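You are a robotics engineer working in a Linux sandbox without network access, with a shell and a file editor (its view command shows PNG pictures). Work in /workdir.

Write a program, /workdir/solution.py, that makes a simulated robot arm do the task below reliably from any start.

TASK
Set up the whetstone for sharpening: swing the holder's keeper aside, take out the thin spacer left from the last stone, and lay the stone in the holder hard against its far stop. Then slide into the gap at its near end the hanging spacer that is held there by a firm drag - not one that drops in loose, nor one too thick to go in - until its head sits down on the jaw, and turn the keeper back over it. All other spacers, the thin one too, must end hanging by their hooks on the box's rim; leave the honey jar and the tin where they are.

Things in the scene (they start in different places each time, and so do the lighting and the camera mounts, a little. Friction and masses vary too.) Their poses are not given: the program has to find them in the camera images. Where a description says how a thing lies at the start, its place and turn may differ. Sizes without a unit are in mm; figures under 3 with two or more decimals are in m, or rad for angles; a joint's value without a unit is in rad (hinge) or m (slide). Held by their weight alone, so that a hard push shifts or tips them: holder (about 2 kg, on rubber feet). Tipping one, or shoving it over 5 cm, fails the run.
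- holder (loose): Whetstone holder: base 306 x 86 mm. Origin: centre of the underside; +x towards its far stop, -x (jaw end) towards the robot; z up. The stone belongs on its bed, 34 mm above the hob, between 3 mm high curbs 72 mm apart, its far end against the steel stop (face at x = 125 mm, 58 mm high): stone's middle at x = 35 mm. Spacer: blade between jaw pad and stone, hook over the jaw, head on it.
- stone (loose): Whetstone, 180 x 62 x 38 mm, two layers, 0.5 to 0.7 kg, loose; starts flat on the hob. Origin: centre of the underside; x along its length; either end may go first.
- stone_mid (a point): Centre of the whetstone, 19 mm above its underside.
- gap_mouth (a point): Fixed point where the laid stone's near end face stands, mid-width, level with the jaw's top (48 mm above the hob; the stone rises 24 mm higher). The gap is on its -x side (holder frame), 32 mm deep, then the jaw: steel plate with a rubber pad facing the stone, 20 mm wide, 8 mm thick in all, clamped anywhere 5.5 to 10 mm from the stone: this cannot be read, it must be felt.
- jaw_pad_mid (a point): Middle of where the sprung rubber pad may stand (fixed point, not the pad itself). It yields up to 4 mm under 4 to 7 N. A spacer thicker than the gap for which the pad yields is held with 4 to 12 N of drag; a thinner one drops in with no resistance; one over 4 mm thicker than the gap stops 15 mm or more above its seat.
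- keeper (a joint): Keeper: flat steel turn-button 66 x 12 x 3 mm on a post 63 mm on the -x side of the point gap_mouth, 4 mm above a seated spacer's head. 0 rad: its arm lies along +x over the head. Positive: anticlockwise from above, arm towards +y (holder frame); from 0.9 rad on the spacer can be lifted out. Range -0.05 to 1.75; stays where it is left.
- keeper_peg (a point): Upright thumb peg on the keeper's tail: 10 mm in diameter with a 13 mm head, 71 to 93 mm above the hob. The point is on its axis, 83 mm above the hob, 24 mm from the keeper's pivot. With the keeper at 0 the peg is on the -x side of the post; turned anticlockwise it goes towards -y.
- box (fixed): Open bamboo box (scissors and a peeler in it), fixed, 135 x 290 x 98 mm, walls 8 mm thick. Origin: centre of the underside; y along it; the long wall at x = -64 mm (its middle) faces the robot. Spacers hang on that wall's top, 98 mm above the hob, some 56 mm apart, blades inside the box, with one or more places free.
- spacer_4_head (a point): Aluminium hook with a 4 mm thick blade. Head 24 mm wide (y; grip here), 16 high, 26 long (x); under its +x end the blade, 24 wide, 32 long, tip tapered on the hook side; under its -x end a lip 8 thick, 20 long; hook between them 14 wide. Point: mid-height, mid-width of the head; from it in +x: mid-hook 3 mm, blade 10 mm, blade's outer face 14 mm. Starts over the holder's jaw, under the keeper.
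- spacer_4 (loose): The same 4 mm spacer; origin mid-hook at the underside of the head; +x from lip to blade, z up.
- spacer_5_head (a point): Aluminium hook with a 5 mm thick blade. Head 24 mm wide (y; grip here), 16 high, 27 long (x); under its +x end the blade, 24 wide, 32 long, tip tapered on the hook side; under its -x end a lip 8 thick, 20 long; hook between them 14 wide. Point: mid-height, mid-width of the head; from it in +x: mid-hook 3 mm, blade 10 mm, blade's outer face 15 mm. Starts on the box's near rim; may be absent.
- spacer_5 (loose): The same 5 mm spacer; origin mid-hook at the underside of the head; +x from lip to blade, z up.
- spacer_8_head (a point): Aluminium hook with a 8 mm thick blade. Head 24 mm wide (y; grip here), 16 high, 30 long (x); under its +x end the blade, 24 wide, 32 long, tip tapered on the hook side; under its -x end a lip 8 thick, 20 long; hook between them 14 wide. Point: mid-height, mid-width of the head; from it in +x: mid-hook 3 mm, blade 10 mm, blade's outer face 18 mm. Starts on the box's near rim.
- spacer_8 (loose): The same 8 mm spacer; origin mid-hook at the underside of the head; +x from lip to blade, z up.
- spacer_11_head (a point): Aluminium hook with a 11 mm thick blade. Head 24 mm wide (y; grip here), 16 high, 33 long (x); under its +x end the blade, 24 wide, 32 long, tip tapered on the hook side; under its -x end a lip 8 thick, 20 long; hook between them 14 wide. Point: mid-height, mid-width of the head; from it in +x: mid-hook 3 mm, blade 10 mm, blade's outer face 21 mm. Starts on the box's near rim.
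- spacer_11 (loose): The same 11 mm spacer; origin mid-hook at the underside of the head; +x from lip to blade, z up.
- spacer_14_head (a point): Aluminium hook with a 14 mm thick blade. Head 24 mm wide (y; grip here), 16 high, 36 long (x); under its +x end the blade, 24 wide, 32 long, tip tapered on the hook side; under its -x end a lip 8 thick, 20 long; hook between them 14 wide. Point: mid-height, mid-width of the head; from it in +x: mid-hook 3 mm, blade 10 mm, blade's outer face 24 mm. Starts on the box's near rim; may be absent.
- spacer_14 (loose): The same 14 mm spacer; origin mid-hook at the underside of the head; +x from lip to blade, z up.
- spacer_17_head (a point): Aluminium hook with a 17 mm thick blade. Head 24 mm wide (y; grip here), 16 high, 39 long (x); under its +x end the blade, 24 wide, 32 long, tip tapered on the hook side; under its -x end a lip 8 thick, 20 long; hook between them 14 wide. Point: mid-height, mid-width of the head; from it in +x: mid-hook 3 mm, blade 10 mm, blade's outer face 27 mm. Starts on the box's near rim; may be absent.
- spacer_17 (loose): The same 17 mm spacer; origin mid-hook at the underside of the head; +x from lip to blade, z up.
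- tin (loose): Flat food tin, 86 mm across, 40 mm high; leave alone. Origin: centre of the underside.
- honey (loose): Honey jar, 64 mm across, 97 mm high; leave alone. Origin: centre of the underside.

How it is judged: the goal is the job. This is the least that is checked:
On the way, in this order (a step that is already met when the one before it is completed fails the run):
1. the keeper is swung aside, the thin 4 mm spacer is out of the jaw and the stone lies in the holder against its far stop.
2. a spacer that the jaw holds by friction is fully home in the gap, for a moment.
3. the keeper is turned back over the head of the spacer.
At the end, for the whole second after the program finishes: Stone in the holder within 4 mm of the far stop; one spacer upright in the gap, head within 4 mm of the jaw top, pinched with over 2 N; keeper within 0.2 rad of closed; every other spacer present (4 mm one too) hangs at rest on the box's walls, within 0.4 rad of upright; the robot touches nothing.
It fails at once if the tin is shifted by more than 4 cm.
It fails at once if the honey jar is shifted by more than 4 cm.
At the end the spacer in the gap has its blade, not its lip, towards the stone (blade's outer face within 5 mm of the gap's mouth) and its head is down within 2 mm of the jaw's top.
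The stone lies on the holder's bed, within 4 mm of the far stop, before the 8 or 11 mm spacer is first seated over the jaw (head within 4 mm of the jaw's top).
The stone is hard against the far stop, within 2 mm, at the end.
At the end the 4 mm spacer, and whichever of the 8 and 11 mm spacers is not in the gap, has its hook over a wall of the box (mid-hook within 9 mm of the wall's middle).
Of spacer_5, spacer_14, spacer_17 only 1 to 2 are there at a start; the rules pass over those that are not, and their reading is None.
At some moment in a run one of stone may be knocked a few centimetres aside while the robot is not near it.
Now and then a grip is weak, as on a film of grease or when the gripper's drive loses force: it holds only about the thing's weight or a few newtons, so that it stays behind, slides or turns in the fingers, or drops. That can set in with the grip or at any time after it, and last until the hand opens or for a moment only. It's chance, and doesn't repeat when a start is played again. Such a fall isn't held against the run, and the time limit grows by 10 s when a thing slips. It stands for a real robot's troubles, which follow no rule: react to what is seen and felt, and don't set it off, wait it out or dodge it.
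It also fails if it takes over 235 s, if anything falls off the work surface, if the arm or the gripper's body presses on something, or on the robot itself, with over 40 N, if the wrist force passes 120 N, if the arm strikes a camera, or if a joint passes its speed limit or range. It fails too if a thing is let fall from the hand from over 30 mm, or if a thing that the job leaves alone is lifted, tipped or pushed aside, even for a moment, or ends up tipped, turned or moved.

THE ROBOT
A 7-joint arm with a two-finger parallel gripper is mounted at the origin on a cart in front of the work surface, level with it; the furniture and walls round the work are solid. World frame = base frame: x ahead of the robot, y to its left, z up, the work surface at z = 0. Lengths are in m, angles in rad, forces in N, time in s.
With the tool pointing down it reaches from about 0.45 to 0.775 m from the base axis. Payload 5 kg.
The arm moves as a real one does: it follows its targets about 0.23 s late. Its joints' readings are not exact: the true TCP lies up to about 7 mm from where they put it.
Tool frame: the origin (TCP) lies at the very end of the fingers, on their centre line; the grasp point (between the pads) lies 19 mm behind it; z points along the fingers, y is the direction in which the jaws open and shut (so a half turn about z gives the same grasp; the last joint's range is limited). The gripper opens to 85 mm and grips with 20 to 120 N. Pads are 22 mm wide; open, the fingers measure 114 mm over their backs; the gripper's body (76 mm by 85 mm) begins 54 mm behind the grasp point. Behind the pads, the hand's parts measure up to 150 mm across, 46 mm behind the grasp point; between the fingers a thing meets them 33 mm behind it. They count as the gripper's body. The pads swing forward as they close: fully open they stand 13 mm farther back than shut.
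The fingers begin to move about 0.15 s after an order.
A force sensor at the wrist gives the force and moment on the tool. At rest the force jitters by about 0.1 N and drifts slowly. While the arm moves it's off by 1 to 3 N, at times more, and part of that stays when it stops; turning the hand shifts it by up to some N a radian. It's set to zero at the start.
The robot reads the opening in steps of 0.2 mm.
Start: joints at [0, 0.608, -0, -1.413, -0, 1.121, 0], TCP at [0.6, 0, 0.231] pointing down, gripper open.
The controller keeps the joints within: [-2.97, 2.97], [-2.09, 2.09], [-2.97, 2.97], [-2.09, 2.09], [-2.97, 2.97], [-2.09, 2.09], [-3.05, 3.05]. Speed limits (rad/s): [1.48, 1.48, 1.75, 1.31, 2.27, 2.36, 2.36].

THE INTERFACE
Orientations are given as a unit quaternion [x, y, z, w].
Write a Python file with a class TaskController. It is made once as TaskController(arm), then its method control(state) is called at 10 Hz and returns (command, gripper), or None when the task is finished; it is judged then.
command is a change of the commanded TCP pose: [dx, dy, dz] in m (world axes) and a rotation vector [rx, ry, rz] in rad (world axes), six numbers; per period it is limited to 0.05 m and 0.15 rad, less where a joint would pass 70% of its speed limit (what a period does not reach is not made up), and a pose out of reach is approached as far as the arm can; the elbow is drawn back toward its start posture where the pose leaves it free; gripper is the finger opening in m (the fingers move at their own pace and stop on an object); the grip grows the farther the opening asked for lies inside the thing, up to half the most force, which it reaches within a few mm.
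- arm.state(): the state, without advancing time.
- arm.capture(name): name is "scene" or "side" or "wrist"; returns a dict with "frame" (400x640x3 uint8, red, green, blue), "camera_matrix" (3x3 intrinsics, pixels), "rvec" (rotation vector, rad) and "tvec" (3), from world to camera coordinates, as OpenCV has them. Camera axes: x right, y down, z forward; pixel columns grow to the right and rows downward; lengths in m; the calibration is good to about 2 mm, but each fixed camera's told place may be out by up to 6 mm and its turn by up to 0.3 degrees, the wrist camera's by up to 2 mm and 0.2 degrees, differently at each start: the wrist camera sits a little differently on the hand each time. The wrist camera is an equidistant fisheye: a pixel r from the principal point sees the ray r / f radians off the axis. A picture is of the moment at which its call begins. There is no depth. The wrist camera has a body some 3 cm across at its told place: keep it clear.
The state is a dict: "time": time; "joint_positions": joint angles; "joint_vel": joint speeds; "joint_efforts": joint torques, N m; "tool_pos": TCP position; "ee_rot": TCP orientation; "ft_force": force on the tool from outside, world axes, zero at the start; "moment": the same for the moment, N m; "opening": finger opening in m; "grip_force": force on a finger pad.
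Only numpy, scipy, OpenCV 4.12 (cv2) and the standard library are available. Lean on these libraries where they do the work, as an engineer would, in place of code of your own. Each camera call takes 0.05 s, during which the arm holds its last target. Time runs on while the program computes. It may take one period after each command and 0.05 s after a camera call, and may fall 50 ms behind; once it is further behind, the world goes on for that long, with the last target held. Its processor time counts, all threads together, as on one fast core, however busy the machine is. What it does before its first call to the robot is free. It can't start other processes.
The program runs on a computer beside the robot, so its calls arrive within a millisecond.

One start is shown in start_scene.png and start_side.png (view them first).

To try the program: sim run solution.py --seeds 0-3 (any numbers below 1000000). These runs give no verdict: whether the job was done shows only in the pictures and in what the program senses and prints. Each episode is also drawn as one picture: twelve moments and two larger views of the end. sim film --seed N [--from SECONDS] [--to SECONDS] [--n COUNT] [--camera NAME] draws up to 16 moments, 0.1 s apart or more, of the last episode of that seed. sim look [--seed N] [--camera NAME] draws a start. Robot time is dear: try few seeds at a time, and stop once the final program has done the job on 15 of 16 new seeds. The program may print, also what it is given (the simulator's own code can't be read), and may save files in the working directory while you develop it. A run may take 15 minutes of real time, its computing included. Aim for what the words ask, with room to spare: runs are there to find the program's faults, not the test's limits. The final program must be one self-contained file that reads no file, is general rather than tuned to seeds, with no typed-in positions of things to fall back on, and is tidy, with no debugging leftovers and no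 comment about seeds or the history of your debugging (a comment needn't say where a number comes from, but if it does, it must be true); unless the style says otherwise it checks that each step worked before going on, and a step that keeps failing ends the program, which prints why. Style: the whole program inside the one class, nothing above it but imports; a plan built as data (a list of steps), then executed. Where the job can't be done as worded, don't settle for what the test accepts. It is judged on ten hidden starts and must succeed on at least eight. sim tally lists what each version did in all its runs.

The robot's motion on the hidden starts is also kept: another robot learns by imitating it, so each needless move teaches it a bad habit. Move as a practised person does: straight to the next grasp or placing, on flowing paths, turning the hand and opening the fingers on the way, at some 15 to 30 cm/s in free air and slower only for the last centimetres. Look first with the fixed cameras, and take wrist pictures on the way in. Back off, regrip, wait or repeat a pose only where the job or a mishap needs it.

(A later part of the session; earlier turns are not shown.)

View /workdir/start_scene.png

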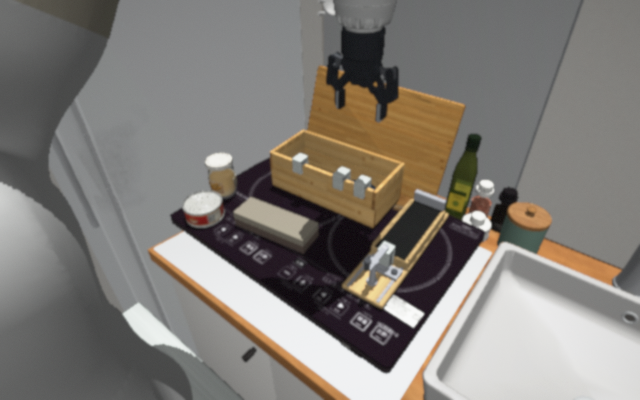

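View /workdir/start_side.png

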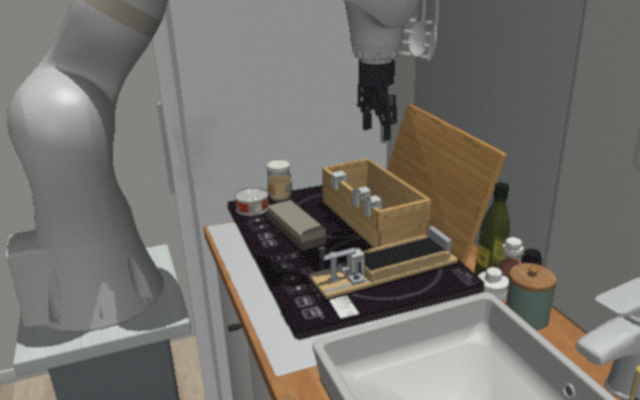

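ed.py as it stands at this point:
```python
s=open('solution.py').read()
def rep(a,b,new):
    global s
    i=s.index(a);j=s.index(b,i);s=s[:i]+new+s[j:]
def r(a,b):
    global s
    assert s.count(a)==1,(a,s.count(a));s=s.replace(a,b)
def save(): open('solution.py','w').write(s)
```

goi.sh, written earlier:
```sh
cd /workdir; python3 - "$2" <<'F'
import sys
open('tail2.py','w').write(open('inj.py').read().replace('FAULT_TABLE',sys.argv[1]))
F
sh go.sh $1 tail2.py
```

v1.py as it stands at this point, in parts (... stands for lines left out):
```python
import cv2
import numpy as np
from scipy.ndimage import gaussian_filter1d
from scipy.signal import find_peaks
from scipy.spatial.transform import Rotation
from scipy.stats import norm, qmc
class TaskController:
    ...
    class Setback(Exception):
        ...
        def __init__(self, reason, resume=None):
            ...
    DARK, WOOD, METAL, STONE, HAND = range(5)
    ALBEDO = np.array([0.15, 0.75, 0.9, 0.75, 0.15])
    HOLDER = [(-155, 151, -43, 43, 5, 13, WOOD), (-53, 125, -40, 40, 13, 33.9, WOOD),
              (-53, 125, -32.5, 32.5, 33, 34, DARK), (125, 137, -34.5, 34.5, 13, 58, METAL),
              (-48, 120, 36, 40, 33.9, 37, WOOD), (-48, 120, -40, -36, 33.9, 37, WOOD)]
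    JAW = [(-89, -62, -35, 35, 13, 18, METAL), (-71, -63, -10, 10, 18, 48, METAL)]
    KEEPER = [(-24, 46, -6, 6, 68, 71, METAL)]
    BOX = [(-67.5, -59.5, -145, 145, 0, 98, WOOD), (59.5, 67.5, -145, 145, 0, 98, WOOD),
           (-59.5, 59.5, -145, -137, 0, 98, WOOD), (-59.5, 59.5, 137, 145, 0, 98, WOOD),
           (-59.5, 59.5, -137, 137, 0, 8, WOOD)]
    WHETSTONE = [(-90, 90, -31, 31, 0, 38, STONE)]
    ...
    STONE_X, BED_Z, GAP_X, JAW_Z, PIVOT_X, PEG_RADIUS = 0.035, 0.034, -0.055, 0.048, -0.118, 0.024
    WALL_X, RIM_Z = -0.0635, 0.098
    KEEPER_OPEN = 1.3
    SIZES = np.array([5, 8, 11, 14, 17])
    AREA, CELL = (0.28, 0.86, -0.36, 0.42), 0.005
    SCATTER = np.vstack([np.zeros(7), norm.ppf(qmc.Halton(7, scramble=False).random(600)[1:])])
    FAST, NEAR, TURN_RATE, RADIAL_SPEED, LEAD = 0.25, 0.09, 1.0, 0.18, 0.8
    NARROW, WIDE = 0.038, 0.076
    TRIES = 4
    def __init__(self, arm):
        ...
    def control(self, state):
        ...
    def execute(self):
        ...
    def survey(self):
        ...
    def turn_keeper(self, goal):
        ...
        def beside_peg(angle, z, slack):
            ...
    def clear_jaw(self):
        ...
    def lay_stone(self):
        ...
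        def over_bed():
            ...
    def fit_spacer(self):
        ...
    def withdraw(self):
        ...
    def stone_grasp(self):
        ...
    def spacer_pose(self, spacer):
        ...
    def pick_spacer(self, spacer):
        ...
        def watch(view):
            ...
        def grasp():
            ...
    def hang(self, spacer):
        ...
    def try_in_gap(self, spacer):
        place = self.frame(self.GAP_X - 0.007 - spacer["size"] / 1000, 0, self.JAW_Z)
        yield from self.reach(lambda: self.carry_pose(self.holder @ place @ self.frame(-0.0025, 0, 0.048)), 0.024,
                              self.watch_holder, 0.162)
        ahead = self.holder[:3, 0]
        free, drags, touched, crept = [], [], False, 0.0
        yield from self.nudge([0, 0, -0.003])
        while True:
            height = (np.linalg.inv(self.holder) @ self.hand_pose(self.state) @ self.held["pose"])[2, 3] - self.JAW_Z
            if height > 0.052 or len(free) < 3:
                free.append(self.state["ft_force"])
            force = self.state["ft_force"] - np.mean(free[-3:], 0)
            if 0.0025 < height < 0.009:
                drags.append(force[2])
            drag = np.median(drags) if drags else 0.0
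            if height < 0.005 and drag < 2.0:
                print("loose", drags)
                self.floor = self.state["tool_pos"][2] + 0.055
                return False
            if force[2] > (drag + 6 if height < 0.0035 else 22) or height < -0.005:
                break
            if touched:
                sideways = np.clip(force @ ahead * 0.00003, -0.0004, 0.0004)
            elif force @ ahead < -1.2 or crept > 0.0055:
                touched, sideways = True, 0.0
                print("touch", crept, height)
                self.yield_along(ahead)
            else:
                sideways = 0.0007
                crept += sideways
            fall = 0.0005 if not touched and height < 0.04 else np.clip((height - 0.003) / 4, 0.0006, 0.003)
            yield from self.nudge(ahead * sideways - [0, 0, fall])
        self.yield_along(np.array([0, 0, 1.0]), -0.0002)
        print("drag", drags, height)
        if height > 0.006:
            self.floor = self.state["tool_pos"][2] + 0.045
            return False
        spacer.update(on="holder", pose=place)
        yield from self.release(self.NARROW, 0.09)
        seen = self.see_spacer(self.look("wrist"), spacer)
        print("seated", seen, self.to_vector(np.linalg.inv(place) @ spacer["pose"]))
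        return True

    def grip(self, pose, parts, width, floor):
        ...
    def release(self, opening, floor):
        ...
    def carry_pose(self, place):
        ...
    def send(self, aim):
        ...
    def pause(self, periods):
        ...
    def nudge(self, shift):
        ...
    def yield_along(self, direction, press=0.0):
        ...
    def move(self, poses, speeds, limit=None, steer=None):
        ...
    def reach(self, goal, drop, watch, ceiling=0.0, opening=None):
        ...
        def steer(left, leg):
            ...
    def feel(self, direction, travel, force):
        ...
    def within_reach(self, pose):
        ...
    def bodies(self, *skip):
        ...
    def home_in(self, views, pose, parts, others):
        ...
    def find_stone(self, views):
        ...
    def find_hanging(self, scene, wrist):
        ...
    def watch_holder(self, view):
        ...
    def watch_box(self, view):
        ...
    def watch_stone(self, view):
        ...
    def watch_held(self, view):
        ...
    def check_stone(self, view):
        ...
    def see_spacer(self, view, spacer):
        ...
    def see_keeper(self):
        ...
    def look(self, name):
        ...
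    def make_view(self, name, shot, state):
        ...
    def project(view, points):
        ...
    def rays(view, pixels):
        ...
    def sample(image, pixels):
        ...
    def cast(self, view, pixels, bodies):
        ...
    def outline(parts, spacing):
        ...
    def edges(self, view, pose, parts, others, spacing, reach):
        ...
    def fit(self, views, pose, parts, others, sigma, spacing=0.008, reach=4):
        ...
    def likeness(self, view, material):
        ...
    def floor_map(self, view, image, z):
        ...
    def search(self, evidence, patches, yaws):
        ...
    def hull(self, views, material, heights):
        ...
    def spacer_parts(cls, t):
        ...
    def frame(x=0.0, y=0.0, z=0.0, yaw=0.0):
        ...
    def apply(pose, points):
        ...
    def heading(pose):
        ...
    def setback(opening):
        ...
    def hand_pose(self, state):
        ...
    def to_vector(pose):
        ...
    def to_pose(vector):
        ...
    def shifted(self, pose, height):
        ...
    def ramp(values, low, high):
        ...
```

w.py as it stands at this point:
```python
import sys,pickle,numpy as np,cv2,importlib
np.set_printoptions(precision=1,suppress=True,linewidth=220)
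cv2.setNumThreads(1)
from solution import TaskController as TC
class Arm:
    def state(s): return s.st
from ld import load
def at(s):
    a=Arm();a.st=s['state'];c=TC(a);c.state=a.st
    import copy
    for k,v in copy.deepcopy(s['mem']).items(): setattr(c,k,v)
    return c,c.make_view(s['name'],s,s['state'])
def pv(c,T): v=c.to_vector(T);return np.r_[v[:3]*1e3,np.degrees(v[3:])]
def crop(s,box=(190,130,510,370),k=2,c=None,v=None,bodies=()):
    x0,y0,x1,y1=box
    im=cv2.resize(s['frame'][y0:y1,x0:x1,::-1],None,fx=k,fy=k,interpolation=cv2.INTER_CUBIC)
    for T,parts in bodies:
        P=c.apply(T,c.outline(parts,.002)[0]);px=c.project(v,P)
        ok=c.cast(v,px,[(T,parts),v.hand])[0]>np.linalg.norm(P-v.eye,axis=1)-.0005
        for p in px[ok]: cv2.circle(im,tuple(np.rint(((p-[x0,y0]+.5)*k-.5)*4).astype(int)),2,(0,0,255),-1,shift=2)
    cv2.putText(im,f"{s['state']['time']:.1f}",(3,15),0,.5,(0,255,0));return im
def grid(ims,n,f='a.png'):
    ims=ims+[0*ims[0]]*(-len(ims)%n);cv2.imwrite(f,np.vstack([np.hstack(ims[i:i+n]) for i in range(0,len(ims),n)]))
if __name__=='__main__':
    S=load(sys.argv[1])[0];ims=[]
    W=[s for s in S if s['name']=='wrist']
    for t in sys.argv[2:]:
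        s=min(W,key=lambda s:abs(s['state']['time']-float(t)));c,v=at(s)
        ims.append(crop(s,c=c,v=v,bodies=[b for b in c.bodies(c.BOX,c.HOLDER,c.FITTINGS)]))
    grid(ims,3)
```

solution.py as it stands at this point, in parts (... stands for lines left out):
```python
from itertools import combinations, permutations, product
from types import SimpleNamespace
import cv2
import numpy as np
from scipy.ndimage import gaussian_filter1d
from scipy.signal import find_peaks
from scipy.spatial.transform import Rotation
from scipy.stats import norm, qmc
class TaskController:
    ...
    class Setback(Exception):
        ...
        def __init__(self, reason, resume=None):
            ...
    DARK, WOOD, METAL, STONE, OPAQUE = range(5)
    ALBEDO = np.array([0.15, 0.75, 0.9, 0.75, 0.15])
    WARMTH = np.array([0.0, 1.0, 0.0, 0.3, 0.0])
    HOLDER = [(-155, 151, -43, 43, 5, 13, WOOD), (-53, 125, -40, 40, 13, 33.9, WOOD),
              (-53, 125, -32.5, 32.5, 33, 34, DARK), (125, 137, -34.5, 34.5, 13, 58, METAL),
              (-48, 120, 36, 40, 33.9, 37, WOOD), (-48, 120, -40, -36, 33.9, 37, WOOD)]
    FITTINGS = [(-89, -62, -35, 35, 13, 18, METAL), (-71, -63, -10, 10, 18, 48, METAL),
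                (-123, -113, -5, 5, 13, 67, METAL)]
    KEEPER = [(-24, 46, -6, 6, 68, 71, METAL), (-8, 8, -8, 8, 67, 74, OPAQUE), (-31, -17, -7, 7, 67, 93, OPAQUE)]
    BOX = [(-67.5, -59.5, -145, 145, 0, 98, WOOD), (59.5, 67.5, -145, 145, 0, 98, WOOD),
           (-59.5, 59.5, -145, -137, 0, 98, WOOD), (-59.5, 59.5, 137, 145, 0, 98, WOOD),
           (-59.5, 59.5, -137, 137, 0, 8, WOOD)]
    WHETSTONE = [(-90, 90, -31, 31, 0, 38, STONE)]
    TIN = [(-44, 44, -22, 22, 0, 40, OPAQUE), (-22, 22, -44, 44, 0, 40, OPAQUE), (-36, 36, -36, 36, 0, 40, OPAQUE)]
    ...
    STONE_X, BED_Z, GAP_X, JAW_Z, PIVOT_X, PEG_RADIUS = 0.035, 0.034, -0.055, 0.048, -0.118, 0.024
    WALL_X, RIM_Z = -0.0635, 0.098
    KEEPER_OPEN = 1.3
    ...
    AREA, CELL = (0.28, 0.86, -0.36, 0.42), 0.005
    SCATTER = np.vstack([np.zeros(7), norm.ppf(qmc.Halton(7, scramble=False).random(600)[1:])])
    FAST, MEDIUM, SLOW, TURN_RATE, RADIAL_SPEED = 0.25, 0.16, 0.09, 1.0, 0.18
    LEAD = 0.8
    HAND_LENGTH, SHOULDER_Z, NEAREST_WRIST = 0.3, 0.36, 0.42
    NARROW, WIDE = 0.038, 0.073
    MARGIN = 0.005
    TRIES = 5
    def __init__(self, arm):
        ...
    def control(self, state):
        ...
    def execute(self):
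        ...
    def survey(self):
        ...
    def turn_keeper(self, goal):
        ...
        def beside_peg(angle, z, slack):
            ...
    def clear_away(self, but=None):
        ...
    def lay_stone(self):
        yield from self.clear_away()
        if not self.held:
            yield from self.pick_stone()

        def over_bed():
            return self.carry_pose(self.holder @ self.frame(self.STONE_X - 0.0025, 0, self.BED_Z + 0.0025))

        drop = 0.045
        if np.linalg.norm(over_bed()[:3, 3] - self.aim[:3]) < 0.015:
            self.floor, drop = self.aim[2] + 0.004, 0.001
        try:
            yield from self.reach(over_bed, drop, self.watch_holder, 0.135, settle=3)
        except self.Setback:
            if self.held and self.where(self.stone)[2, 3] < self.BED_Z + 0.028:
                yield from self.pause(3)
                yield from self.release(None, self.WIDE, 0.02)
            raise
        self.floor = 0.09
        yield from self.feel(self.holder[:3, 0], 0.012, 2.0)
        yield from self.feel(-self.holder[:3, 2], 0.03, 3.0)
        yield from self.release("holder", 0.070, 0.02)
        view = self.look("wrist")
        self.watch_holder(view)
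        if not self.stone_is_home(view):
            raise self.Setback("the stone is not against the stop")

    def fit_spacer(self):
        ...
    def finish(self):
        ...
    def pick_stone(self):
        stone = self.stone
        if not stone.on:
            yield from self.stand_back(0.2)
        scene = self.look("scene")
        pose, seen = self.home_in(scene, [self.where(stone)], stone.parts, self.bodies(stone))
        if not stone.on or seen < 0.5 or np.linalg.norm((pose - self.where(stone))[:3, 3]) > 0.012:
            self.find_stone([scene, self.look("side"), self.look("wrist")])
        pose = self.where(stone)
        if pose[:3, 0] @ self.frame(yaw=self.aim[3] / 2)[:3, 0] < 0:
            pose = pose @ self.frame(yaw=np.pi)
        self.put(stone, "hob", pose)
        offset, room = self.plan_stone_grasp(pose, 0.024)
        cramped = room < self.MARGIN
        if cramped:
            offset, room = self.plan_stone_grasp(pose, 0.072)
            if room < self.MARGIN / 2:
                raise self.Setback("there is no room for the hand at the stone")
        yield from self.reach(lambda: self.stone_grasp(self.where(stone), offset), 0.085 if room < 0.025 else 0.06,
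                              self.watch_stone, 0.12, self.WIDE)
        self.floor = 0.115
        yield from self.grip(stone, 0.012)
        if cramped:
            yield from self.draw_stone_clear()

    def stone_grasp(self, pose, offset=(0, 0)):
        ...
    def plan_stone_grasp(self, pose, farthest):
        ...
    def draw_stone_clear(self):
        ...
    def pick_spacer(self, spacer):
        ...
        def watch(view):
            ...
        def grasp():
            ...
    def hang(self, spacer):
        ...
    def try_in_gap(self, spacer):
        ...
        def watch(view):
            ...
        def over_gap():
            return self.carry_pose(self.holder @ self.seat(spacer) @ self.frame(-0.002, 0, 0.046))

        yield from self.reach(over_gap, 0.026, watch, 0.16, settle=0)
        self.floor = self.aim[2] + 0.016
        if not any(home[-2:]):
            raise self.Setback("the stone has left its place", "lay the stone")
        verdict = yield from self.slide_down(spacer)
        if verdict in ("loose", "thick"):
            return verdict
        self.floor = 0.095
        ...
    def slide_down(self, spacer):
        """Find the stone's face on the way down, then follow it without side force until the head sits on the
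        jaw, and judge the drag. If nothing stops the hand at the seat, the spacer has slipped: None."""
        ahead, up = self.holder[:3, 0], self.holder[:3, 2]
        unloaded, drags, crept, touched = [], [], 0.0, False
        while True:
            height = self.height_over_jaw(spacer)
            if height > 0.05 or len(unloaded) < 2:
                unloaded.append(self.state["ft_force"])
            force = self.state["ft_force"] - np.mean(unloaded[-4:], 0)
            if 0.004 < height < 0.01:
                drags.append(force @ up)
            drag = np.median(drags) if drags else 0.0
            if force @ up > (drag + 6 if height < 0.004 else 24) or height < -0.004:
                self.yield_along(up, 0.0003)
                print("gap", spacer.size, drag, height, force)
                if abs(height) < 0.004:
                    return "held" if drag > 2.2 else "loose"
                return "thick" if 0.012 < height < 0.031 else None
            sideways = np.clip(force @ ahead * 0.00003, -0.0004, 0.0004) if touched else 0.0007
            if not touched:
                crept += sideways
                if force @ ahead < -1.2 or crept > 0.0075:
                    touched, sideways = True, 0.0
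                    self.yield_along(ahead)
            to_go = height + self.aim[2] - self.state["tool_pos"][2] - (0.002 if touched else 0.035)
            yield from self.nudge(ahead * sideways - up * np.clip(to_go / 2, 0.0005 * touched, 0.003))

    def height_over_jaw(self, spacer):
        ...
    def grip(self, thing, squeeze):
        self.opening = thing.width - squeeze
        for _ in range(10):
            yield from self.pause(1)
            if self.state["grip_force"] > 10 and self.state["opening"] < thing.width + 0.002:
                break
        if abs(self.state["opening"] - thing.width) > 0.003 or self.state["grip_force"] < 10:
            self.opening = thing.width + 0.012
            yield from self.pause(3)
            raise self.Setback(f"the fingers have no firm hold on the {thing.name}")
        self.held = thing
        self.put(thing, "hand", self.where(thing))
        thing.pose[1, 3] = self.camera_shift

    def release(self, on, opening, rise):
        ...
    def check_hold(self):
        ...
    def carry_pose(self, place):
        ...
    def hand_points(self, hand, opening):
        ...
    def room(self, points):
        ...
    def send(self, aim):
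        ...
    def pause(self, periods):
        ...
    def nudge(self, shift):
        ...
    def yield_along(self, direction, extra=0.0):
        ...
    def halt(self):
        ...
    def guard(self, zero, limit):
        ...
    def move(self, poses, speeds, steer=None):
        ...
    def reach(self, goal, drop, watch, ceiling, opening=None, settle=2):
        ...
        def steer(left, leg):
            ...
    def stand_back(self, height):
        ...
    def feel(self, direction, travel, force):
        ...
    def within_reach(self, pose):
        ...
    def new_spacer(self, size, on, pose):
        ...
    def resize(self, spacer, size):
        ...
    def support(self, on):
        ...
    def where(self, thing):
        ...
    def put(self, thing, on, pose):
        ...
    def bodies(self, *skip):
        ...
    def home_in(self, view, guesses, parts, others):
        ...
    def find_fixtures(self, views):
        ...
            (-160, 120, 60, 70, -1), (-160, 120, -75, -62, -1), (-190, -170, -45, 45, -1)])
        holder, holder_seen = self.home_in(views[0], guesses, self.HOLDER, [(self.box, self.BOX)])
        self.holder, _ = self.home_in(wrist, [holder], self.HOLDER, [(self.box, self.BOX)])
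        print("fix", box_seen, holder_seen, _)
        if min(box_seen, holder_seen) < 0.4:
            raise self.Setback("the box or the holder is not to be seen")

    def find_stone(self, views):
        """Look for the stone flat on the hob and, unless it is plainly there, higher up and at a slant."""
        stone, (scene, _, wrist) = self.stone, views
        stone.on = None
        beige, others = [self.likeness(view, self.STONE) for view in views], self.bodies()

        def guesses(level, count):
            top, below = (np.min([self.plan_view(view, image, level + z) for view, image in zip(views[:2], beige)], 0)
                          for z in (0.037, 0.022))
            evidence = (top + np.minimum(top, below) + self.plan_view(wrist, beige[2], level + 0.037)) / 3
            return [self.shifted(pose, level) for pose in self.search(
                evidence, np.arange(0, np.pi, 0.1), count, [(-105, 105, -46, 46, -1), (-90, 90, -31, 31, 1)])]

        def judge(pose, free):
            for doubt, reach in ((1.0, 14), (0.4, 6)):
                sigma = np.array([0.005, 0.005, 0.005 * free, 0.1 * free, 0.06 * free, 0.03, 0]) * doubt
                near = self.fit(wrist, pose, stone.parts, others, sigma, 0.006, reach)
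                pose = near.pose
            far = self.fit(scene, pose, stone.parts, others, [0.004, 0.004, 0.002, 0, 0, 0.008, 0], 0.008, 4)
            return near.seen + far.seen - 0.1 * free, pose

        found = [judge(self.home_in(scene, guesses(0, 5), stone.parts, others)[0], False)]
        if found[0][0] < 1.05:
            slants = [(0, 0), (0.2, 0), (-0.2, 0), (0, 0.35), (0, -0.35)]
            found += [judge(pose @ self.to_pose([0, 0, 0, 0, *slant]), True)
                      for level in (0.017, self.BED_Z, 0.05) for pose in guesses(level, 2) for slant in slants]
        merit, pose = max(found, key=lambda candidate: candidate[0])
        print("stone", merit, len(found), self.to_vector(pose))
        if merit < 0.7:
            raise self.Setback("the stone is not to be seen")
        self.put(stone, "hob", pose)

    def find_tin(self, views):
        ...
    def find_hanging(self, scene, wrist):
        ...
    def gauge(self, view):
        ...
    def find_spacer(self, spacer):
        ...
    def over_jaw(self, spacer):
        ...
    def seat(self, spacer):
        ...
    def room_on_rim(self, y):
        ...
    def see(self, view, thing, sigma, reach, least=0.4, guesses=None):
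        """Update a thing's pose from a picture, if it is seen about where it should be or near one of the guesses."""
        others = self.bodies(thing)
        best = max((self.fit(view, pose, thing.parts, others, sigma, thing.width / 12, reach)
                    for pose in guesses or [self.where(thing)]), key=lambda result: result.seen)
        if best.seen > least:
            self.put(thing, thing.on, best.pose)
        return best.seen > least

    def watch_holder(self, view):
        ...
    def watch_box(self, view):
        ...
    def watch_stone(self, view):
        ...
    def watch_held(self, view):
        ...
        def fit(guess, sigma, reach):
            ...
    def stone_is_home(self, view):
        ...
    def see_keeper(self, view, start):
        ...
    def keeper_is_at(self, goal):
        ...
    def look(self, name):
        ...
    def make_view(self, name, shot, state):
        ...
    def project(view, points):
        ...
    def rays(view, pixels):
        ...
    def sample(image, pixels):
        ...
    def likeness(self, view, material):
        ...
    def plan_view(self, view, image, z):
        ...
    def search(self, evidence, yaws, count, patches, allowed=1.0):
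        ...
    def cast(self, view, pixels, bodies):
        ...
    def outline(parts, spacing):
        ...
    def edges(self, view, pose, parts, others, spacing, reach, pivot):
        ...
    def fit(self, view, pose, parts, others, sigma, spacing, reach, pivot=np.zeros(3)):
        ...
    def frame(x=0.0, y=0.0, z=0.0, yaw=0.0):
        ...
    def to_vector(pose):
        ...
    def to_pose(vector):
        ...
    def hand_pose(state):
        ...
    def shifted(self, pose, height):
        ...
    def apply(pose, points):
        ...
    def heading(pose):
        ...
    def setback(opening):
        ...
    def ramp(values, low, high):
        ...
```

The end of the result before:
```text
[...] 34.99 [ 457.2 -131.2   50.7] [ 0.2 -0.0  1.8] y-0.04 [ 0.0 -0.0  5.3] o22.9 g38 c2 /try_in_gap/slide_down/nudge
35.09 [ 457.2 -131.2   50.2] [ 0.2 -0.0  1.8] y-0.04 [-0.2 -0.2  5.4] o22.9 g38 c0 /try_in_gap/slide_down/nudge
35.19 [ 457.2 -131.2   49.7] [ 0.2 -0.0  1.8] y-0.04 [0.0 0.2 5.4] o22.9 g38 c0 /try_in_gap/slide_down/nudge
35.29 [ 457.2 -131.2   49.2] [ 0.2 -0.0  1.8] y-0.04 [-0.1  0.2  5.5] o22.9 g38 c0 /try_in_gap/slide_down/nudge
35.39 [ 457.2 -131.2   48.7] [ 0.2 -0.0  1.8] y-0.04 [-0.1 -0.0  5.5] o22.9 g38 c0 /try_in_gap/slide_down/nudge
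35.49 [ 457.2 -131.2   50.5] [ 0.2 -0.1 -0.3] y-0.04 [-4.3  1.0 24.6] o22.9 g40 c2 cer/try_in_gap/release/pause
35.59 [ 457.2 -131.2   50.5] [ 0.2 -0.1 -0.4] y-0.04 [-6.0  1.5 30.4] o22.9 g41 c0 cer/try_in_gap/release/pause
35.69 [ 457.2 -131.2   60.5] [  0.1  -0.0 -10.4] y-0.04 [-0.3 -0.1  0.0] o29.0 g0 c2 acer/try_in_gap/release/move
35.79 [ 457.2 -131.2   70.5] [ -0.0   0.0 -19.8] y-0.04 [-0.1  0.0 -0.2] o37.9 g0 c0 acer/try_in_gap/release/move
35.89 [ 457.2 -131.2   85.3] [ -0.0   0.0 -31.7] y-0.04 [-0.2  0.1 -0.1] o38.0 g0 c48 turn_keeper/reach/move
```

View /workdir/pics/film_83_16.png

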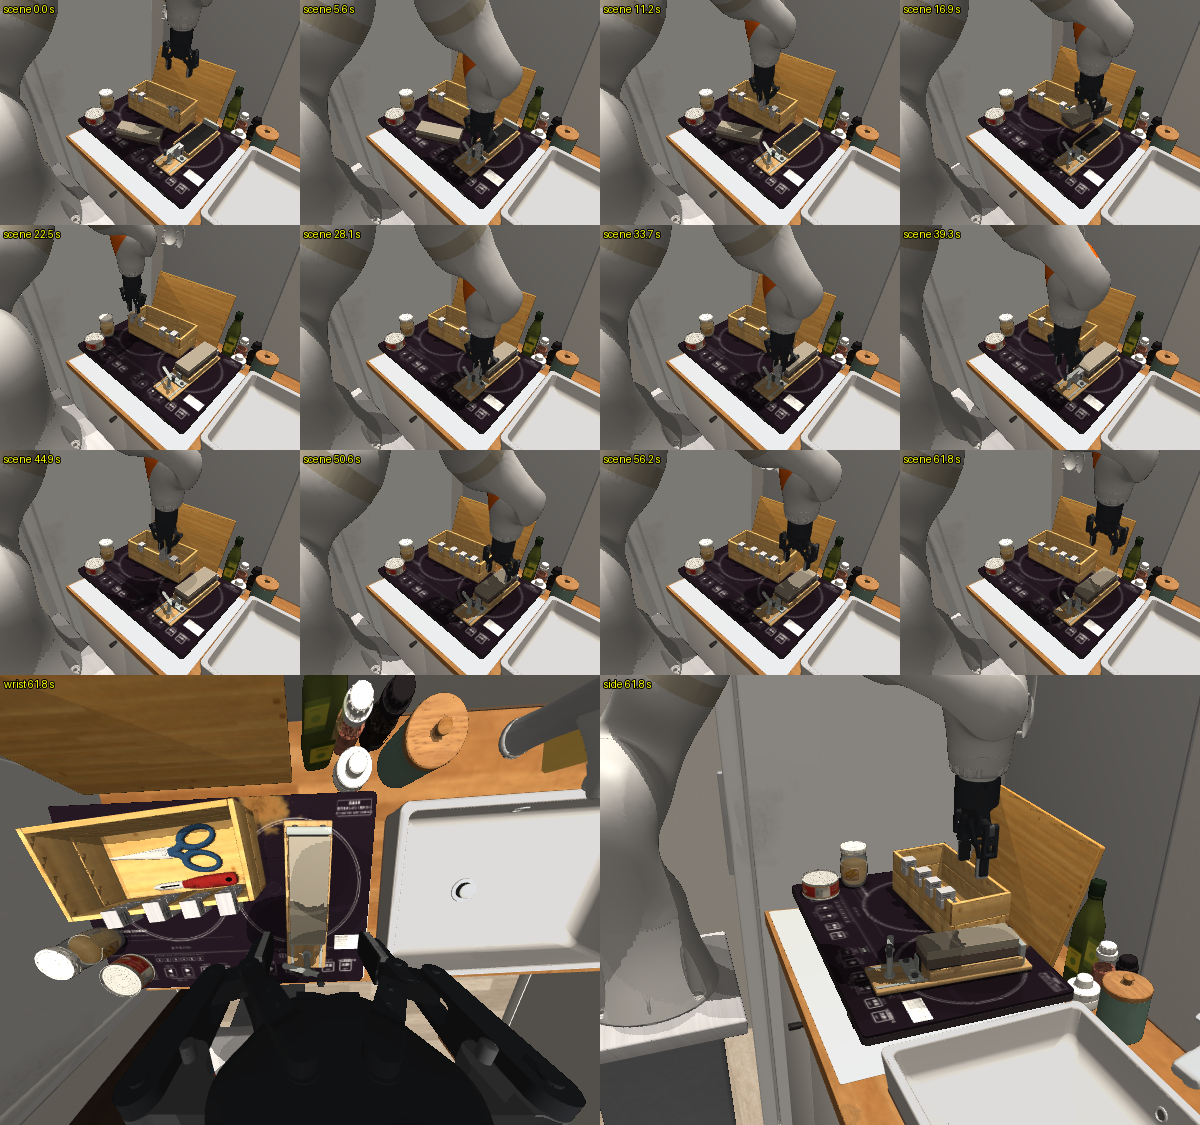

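```bash
cd /workdir && python3 - <<'E'
from ed import *
rep('''        drop = 0.045
        if np.linalg''','''        self.floor = 0.09
        yield from self.feel(self.holder[:3, 0]''','''        try:
            if np.linalg.norm(over_bed()[:3, 3] - self.aim[:3]) < 0.015:
                yield from self.move([self.shifted(self.to_pose(self.aim), 0.004), over_bed()], 0.04)
                yield from self.pause(3)
            else:
                yield from self.reach(over_bed, 0.045, self.watch_holder, 0.135, settle=3)
        except self.Setback:
            if self.held and self.where(self.stone)[2, 3] < self.BED_Z + 0.028:
                yield from self.pause(3)
                yield from self.release(None, self.WIDE, 0.02)
            raise
''')
r('''            self.find_stone([scene, self.look("side"), self.look("wrist")])
''','''            self.find_stone([scene, self.look("side"), self.look("wrist")], anywhere=True)
''')
r('''    def find_stone(self, views):
        """Look for the stone flat on the hob and, unless it is plainly there, higher up and at a slant."""''','''    def find_stone(self, views, anywhere=False):
        """Look for the stone flat on the hob; after a mishap also on the holder, and propped up at a slant."""''')
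rep('''            return near.seen + far.seen - 0.1 * free, pose''','''        merit, pose = max(found''','''            buried = self.room(self.apply(pose, core)) <= 0
            return near.seen + far.seen - 0.1 * free - 0.3 * buried, pose

        core = self.outline([(-84, 84, -25, 25, 7, 38)], 0.02)[0]
        found = [judge(self.home_in(scene, guesses(level, 5), stone.parts, others)[0], False)
                 for level in ((0, self.BED_Z) if anywhere else (0,))]
        if anywhere:
            slants = [(0, 0), (0.2, 0), (-0.2, 0), (0, 0.35), (0, -0.35)]
            found += [judge(pose @ self.to_pose([0, 0, 0, 0, *slant]), True)
                      for level in (0.017, self.BED_Z, 0.05) for pose in guesses(level, 2) for slant in slants]
''')
r('if merit < 0.7:','if merit < 0.6:')
rep('''        others = self.bodies(thing)
        best = max((self.fit(view, pose, thing.parts, others, sigma, thing.width / 12, reach)''','''        if best.seen > least:''','''        results = [self.fit(view, pose, thing.parts, self.bodies(thing), sigma, thing.width / 12, reach)
                   for pose in guesses or [self.where(thing)]]
        best = max(results, key=lambda result: result.seen + 0.1 * (result is results[0]))
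''')
r('''"""Update a thing's pose from a picture, if it is seen about where it should be or near one of the guesses."""''','''"""Update a thing's pose from a picture, if it is seen about where it should be or near one of the
        guesses, of which the first is the likeliest."""''')
r('''or height < -0.004:''','''or height < -0.005:''')
r('''                if abs(height) < 0.004:''','''                if -0.005 <= height < 0.004:''')
save()
E
cat > t13.py <<'E'
from w import *
import time
ims=[]
for k in sys.argv[1:]:
  S=load(k)[0]
  for i,s in enumerate(S):
    if s['name']=='side' and s['state']['time']>3 and i<len(S)-3:
        c,_=at(s);V=[c.make_view(q['name'],q,q['state']) for q in S[i-1:i+2]];t=time.process_time()
        print(k,round(s['state']['time'],1),end=' ')
        c.find_stone(V,True);print('    rel holder',pv(c,np.linalg.inv(c.holder)@c.stone.pose),time.process_time()-t)
        ims+=[crop(S[i+1],(140,60,460,340),1,c,V[2],[(c.stone.pose,c.WHETSTONE)]),crop(S[i-1],(200,120,520,400),1,c,V[0],[(c.stone.pose,c.WHETSTONE)])]
grid(ims,6)
E
python3 t13.py 31693 31053 31126 31463 30510
```

View /workdir/a.png

```text
31693 15.1 stone 1.0159818473155497 32 [ 0.5 -0.   0.   2.4  0.1  0. ]
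    rel holder [-43.7 103.4  18.4 143.9   8.1   0.8] 2.498701777
31053 15.2 stone 1.4380343076654225 32 [ 0.6 -0.1  0.   0.1  0.  -0. ]
    rel holder [28.2  1.7 34.7 -0.2 -0.   0. ] 2.4589253100000006
31126 16.2 stone 0.8696123915145235 32 [ 0.6 -0.2  0.  -0.1  0.   0. ]
    rel holder [65.6 13.1  0.5  4.  -0.  -0. ] 2.1975439839999993
31463 51.4 stone 1.263741265618499 32 [ 0.6 -0.1  0.   3.1 -0.  -0. ]
    rel holder [ 30.7  -3.5  34.5 179.9  -0.   -0. ] 2.0526496979999997
31463 51.5 stone 1.2747000958351922 32 [ 0.6 -0.1  0.   3.1 -0.  -0. ]
    rel holder [ 30.5  -3.7  34.5 180.   -0.   -0. ] 1.9407883540000004
31463 55.0 stone 1.7531906279656733 32 [ 0.6 -0.1  0.   3.1 -0.  -0. ]
    rel holder [  32.9   -0.5   34.5 -179.9   -0.    -0. ] 2.304935781000001
31463 59.9 stone 1.2752425859566607 32 [ 0.6 -0.1  0.   3.1 -0.  -0. ]
    rel holder [ 30.6  -3.5  34.1 179.9  -0.   -0. ] 2.0699252219999984
30510 13.9 stone 1.3978973171888764 32 [0.4 0.1 0.  0.7 0.  0. ]
    rel holder [-157.5  241.9   -0.5   46.8   -0.    -0. ] 2.4647567919999993
```

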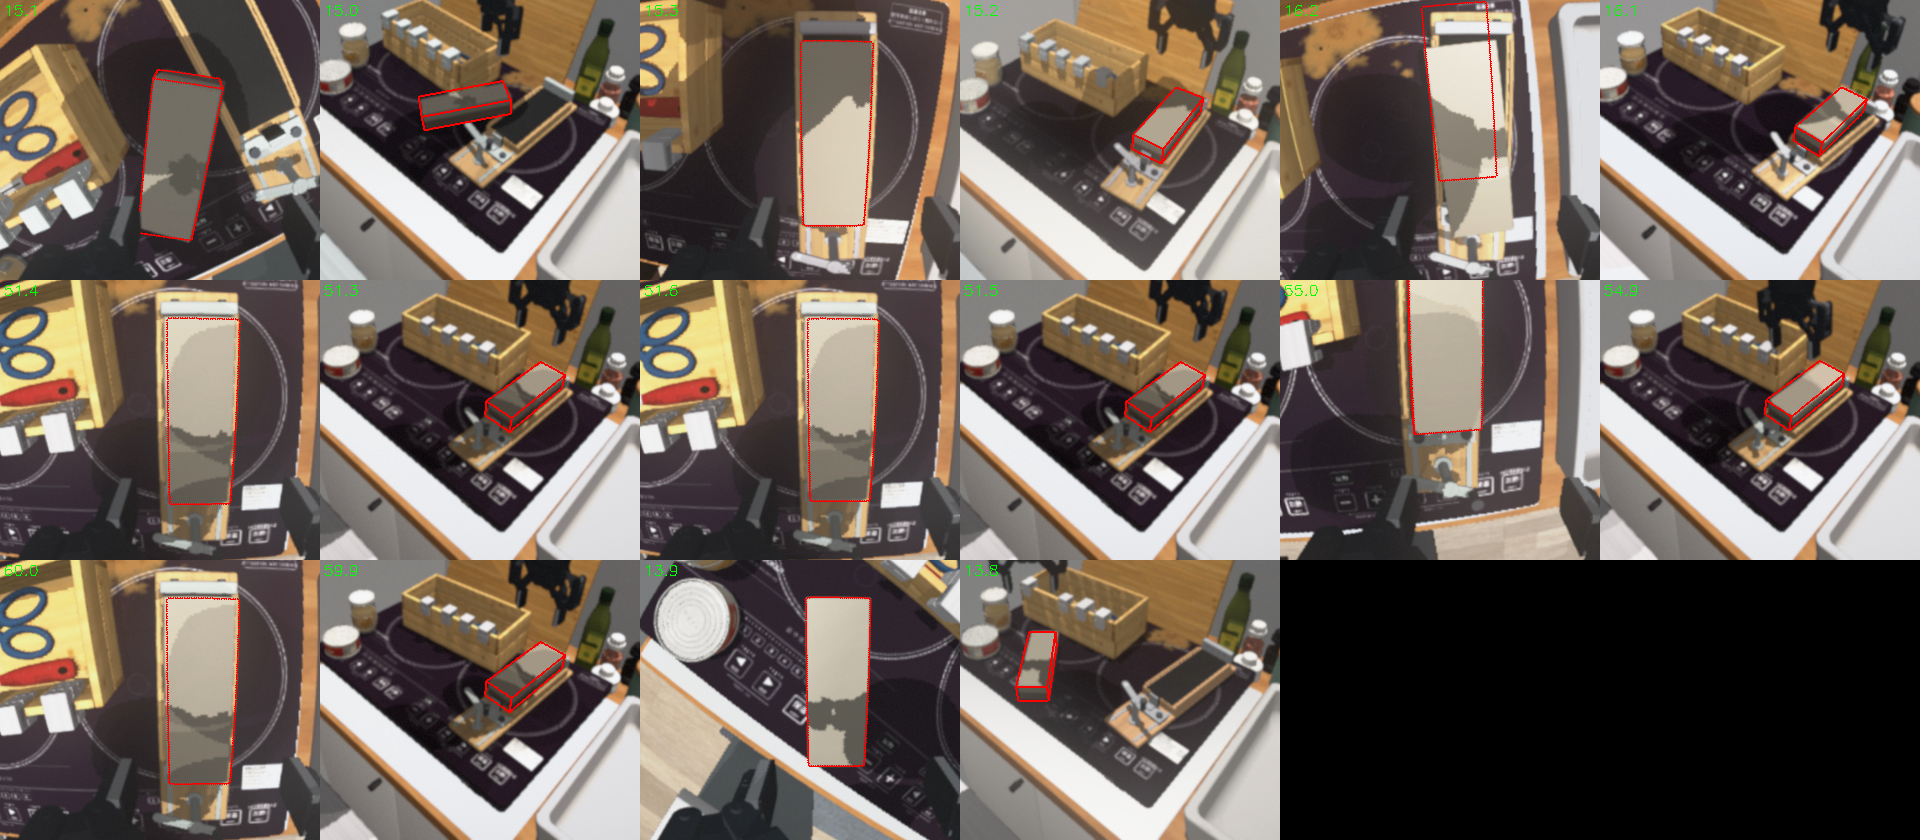

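```bash
cd /workdir && sed -i 's/ - 0.3 \* buried/ - buried/' solution.py && sed 's/        merit, pose = max(found/        for m,p in sorted(found,key=lambda f:-f[0])[:6]: print(round(m,2),self.to_vector(np.linalg.inv(self.holder)@p)*1000)\n&/' solution.py > sol_dbg.py && sed 's/from solution/from sol_dbg/' w.py > w2.py && sed 's/from w import/from w2 import/' t13.py > t14.py && python3 t14.py 31126 31693
```

View /workdir/a.png

```text
31126 16.2 0.85 [   24.7     0.2    41.  -3029.5   -56.4    72.4]
0.84 [   35.9     4.5    34.5 -3036.      0.      0. ]
0.71 [   23.    -25.4    53.7 -3055.2  -206.3   -63.2]
0.66 [   20.6   -26.5    53.8 -3017.7   -42.3   -38.8]
0.66 [   27.1     1.1    42.2 -3040.8    29.3    46.8]
0.58 [   30.6   -26.5    51.2 -2984.3   102.4   -14.3]
stone 0.8464192567356194 32 [ 0.6 -0.2  0.   3.1 -0.1  0.1]
    rel holder [  24.7    0.2   41.  -173.6   -3.2    4.1] 2.1257375099999996
31693 15.1 1.02 [ -43.7  103.4   18.4 2511.2  140.9   13.3]
0.74 [ -33.9   97.7   19.2 2512.1  169.1  -21.5]
0.5 [ -53.2   93.1   33.  2700.1   -0.    -0. ]
0.46 [ -42.5  108.2   13.9 2591.9   64.7 -214.7]
0.37 [ -52.7   82.2   27.7 2778.5   44.3  347. ]
0.34 [ -52.7   86.1   35.5 2750.2  -26.3   51.8]
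stone 1.0159818473155497 32 [ 0.5 -0.   0.   2.4  0.1  0. ]
    rel holder [-43.7 103.4  18.4 143.9   8.1   0.8] 2.424123615
```

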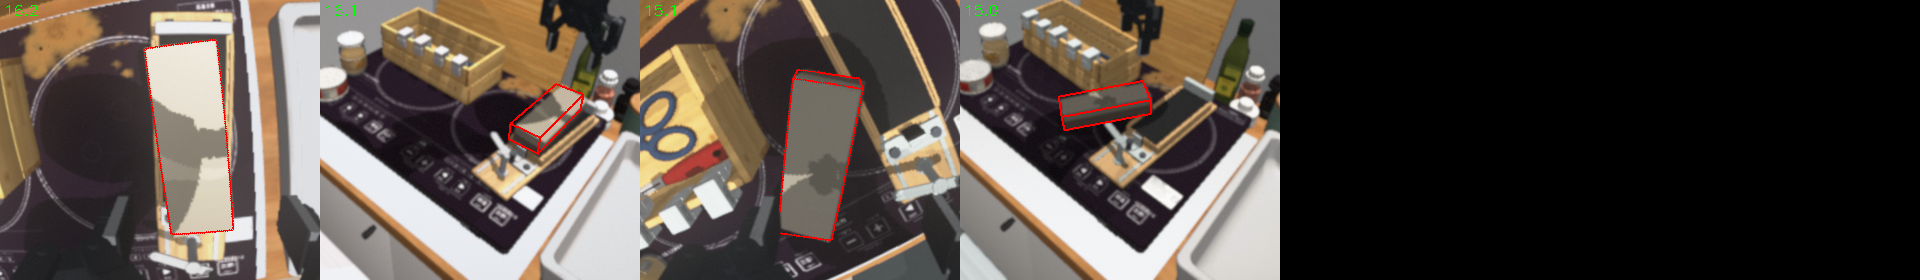

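```bash
cd /workdir && python3 - <<'E'
from ed import *
r('''np.linalg.norm(over_bed()[:3, 3] - self.aim[:3]) < 0.015:''','''np.all(np.abs(self.to_vector(over_bed()) - self.aim) < [0.015, 0.015, 0.005, 0.05, 0.03, 0.06]):''')
r('''        self.held = thing
        self.put(thing, "hand", self.where(thing))
        thing.pose[1, 3] = self.camera_shift
''','''        x, _, z, _, pitch, _ = self.to_vector(np.linalg.inv(self.support("hand")) @ self.where(thing))
        self.held, thing.on, thing.pose = thing, "hand", self.to_pose([x, self.camera_shift, z, 0, pitch, 0])
''')
save()
E
sh goi.sh 13,14,15,16 "{'31693':[('8 mm',1,46,12,.026)],'31053':[('stone',1,19,1,.068),('8 mm',1,1,3,.026)],'31126':[('stone',1,21,1,.068)],'31463':[('8 mm',1,20,80,.02395),('stone',1,8,5,.0619)]}"
```

```text
seed 13: ran (48.3 s, 0.2 s of it while the program computed)
  peaks (forces smoothed over 0.04 s; joint_speed as a share of its limit): {'wrist_N': 33.05, 'joint_speed': 0.46}
  printed:
    log 31693
    fix 0.7597 0.7931 0.8358
    stone 1.3577 1 [ 0.4237  0.0611 -0.      1.6604  0.     -0.    ]
    keeper 1.312 0.7213
    INJECT 25.65 8 mm
      weak 25.9 8 mm spacer 0.0 0.025872
    gap 8 0.3471 -0.0054 [-2.9388  1.0368 16.2161]
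    27.9 s, fit a spacer: the 8 mm spacer slipped in the fingers or is not home
    gap 8 -0.6955 -0.0003 [-3.9803  1.1713 20.384 ]
    gap 11 5.0024 -0.0002 [-4.6319  0.9834 24.546 ]
    keeper -0.004 0.8886
seed 14: ran (37.22 s, 0.77 s of it while the program computed)
  peaks (forces smoothed over 0.04 s; joint_speed as a share of its limit): {'wrist_N': 32.82, 'joint_speed': 0.4}
  printed:
    log 31053
    fix 0.7378 0.8457 0.8798
    stone 1.4456 1 [ 0.4254  0.0485  0.      2.9064 -0.     -0.    ]
    keeper 1.2459 0.5998
    INJECT 13.3833 stone
      weak 13.6 stone 0.0 0.066836
    14.3 s, lay the stone: the stone slipped out of the fingers
    stone 1.2945 32 [ 0.5694 -0.1417  0.034   0.0874  0.      0.    ]
    INJECT 23.7417 8 mm
      weak 23.9 8 mm spacer 0.0 0.025872
    slid 24.0417 0.5595 0.956 [-0.0001  0.0001 -0.0133  0.0005  0.0076  0.    ]
    24.7 s, fit a spacer: the 8 mm spacer slipped out of the fingers
    gap 8 5.6592 -0.0002 [-2.8791  1.2602 19.7371]
    keeper 0.0001 0.7861
seed 15: stopped at 19.92 s: the force at the wrist passed 120 N (19.92 s, 0.78 s of it while the program computed)
  peaks (forces smoothed over 0.04 s; joint_speed as a share of its limit): {'wrist_N': 126.51, 'joint_speed': 0.47}
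  printed:
    log 31126
    fix 0.8355 0.7805 0.7388
    stone 1.3529 1 [ 0.456   0.0856  0.      1.1302 -0.      0.    ]
    keeper 1.2051 0.6855
    INJECT 14.4833 stone
      weak 14.7 stone 0.0 0.067914
    15.3 s, lay the stone: the stone slipped out of the fingers
    stone 0.9994 32 [ 0.5722 -0.2169  0.0548  3.1015 -0.2238 -0.0284]
    18.2 s, lay the stone: the hand ran into something
seed 16: ran (38.23 s, 0.18 s of it while the program computed)
  peaks (forces smoothed over 0.04 s; joint_speed as a share of its limit): {'wrist_N': 30.87, 'joint_speed': 0.47}
  printed:
    log 31463
    fix 0.8176 0.7224 0.8529
    stone 1.1727 1 [ 0.4399  0.0511  0.      2.0396 -0.      0.    ]
    keeper 1.2198 0.7447
      weak 6.1 4 mm spacer 21.4 0.023254
    INJECT 12.4833 stone
      weak 12.7 stone 7.7 0.061908
    INJECT 22.2333 8 mm
      weak 22.4 8 mm spacer 2.4 0.02387
    gap 8 4.3605 -0.0055 [-0.5031  0.5938  6.1005]
    27.6 s, fit a spacer: the 8 mm spacer slipped in the fingers or is not home
    gap 8 5.9433 -0.0045 [-1.6351  0.1891 14.4761]
    keeper 0.0406 0.946
seed 13 drawn, picture: /workdir/pics/film_87_13.png
seed 14 drawn, picture: /workdir/pics/film_87_14.png
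seed 15 drawn, picture: /workdir/pics/film_87_15.png
seed 16 drawn, picture: /workdir/pics/film_87_16.png
4 run
```

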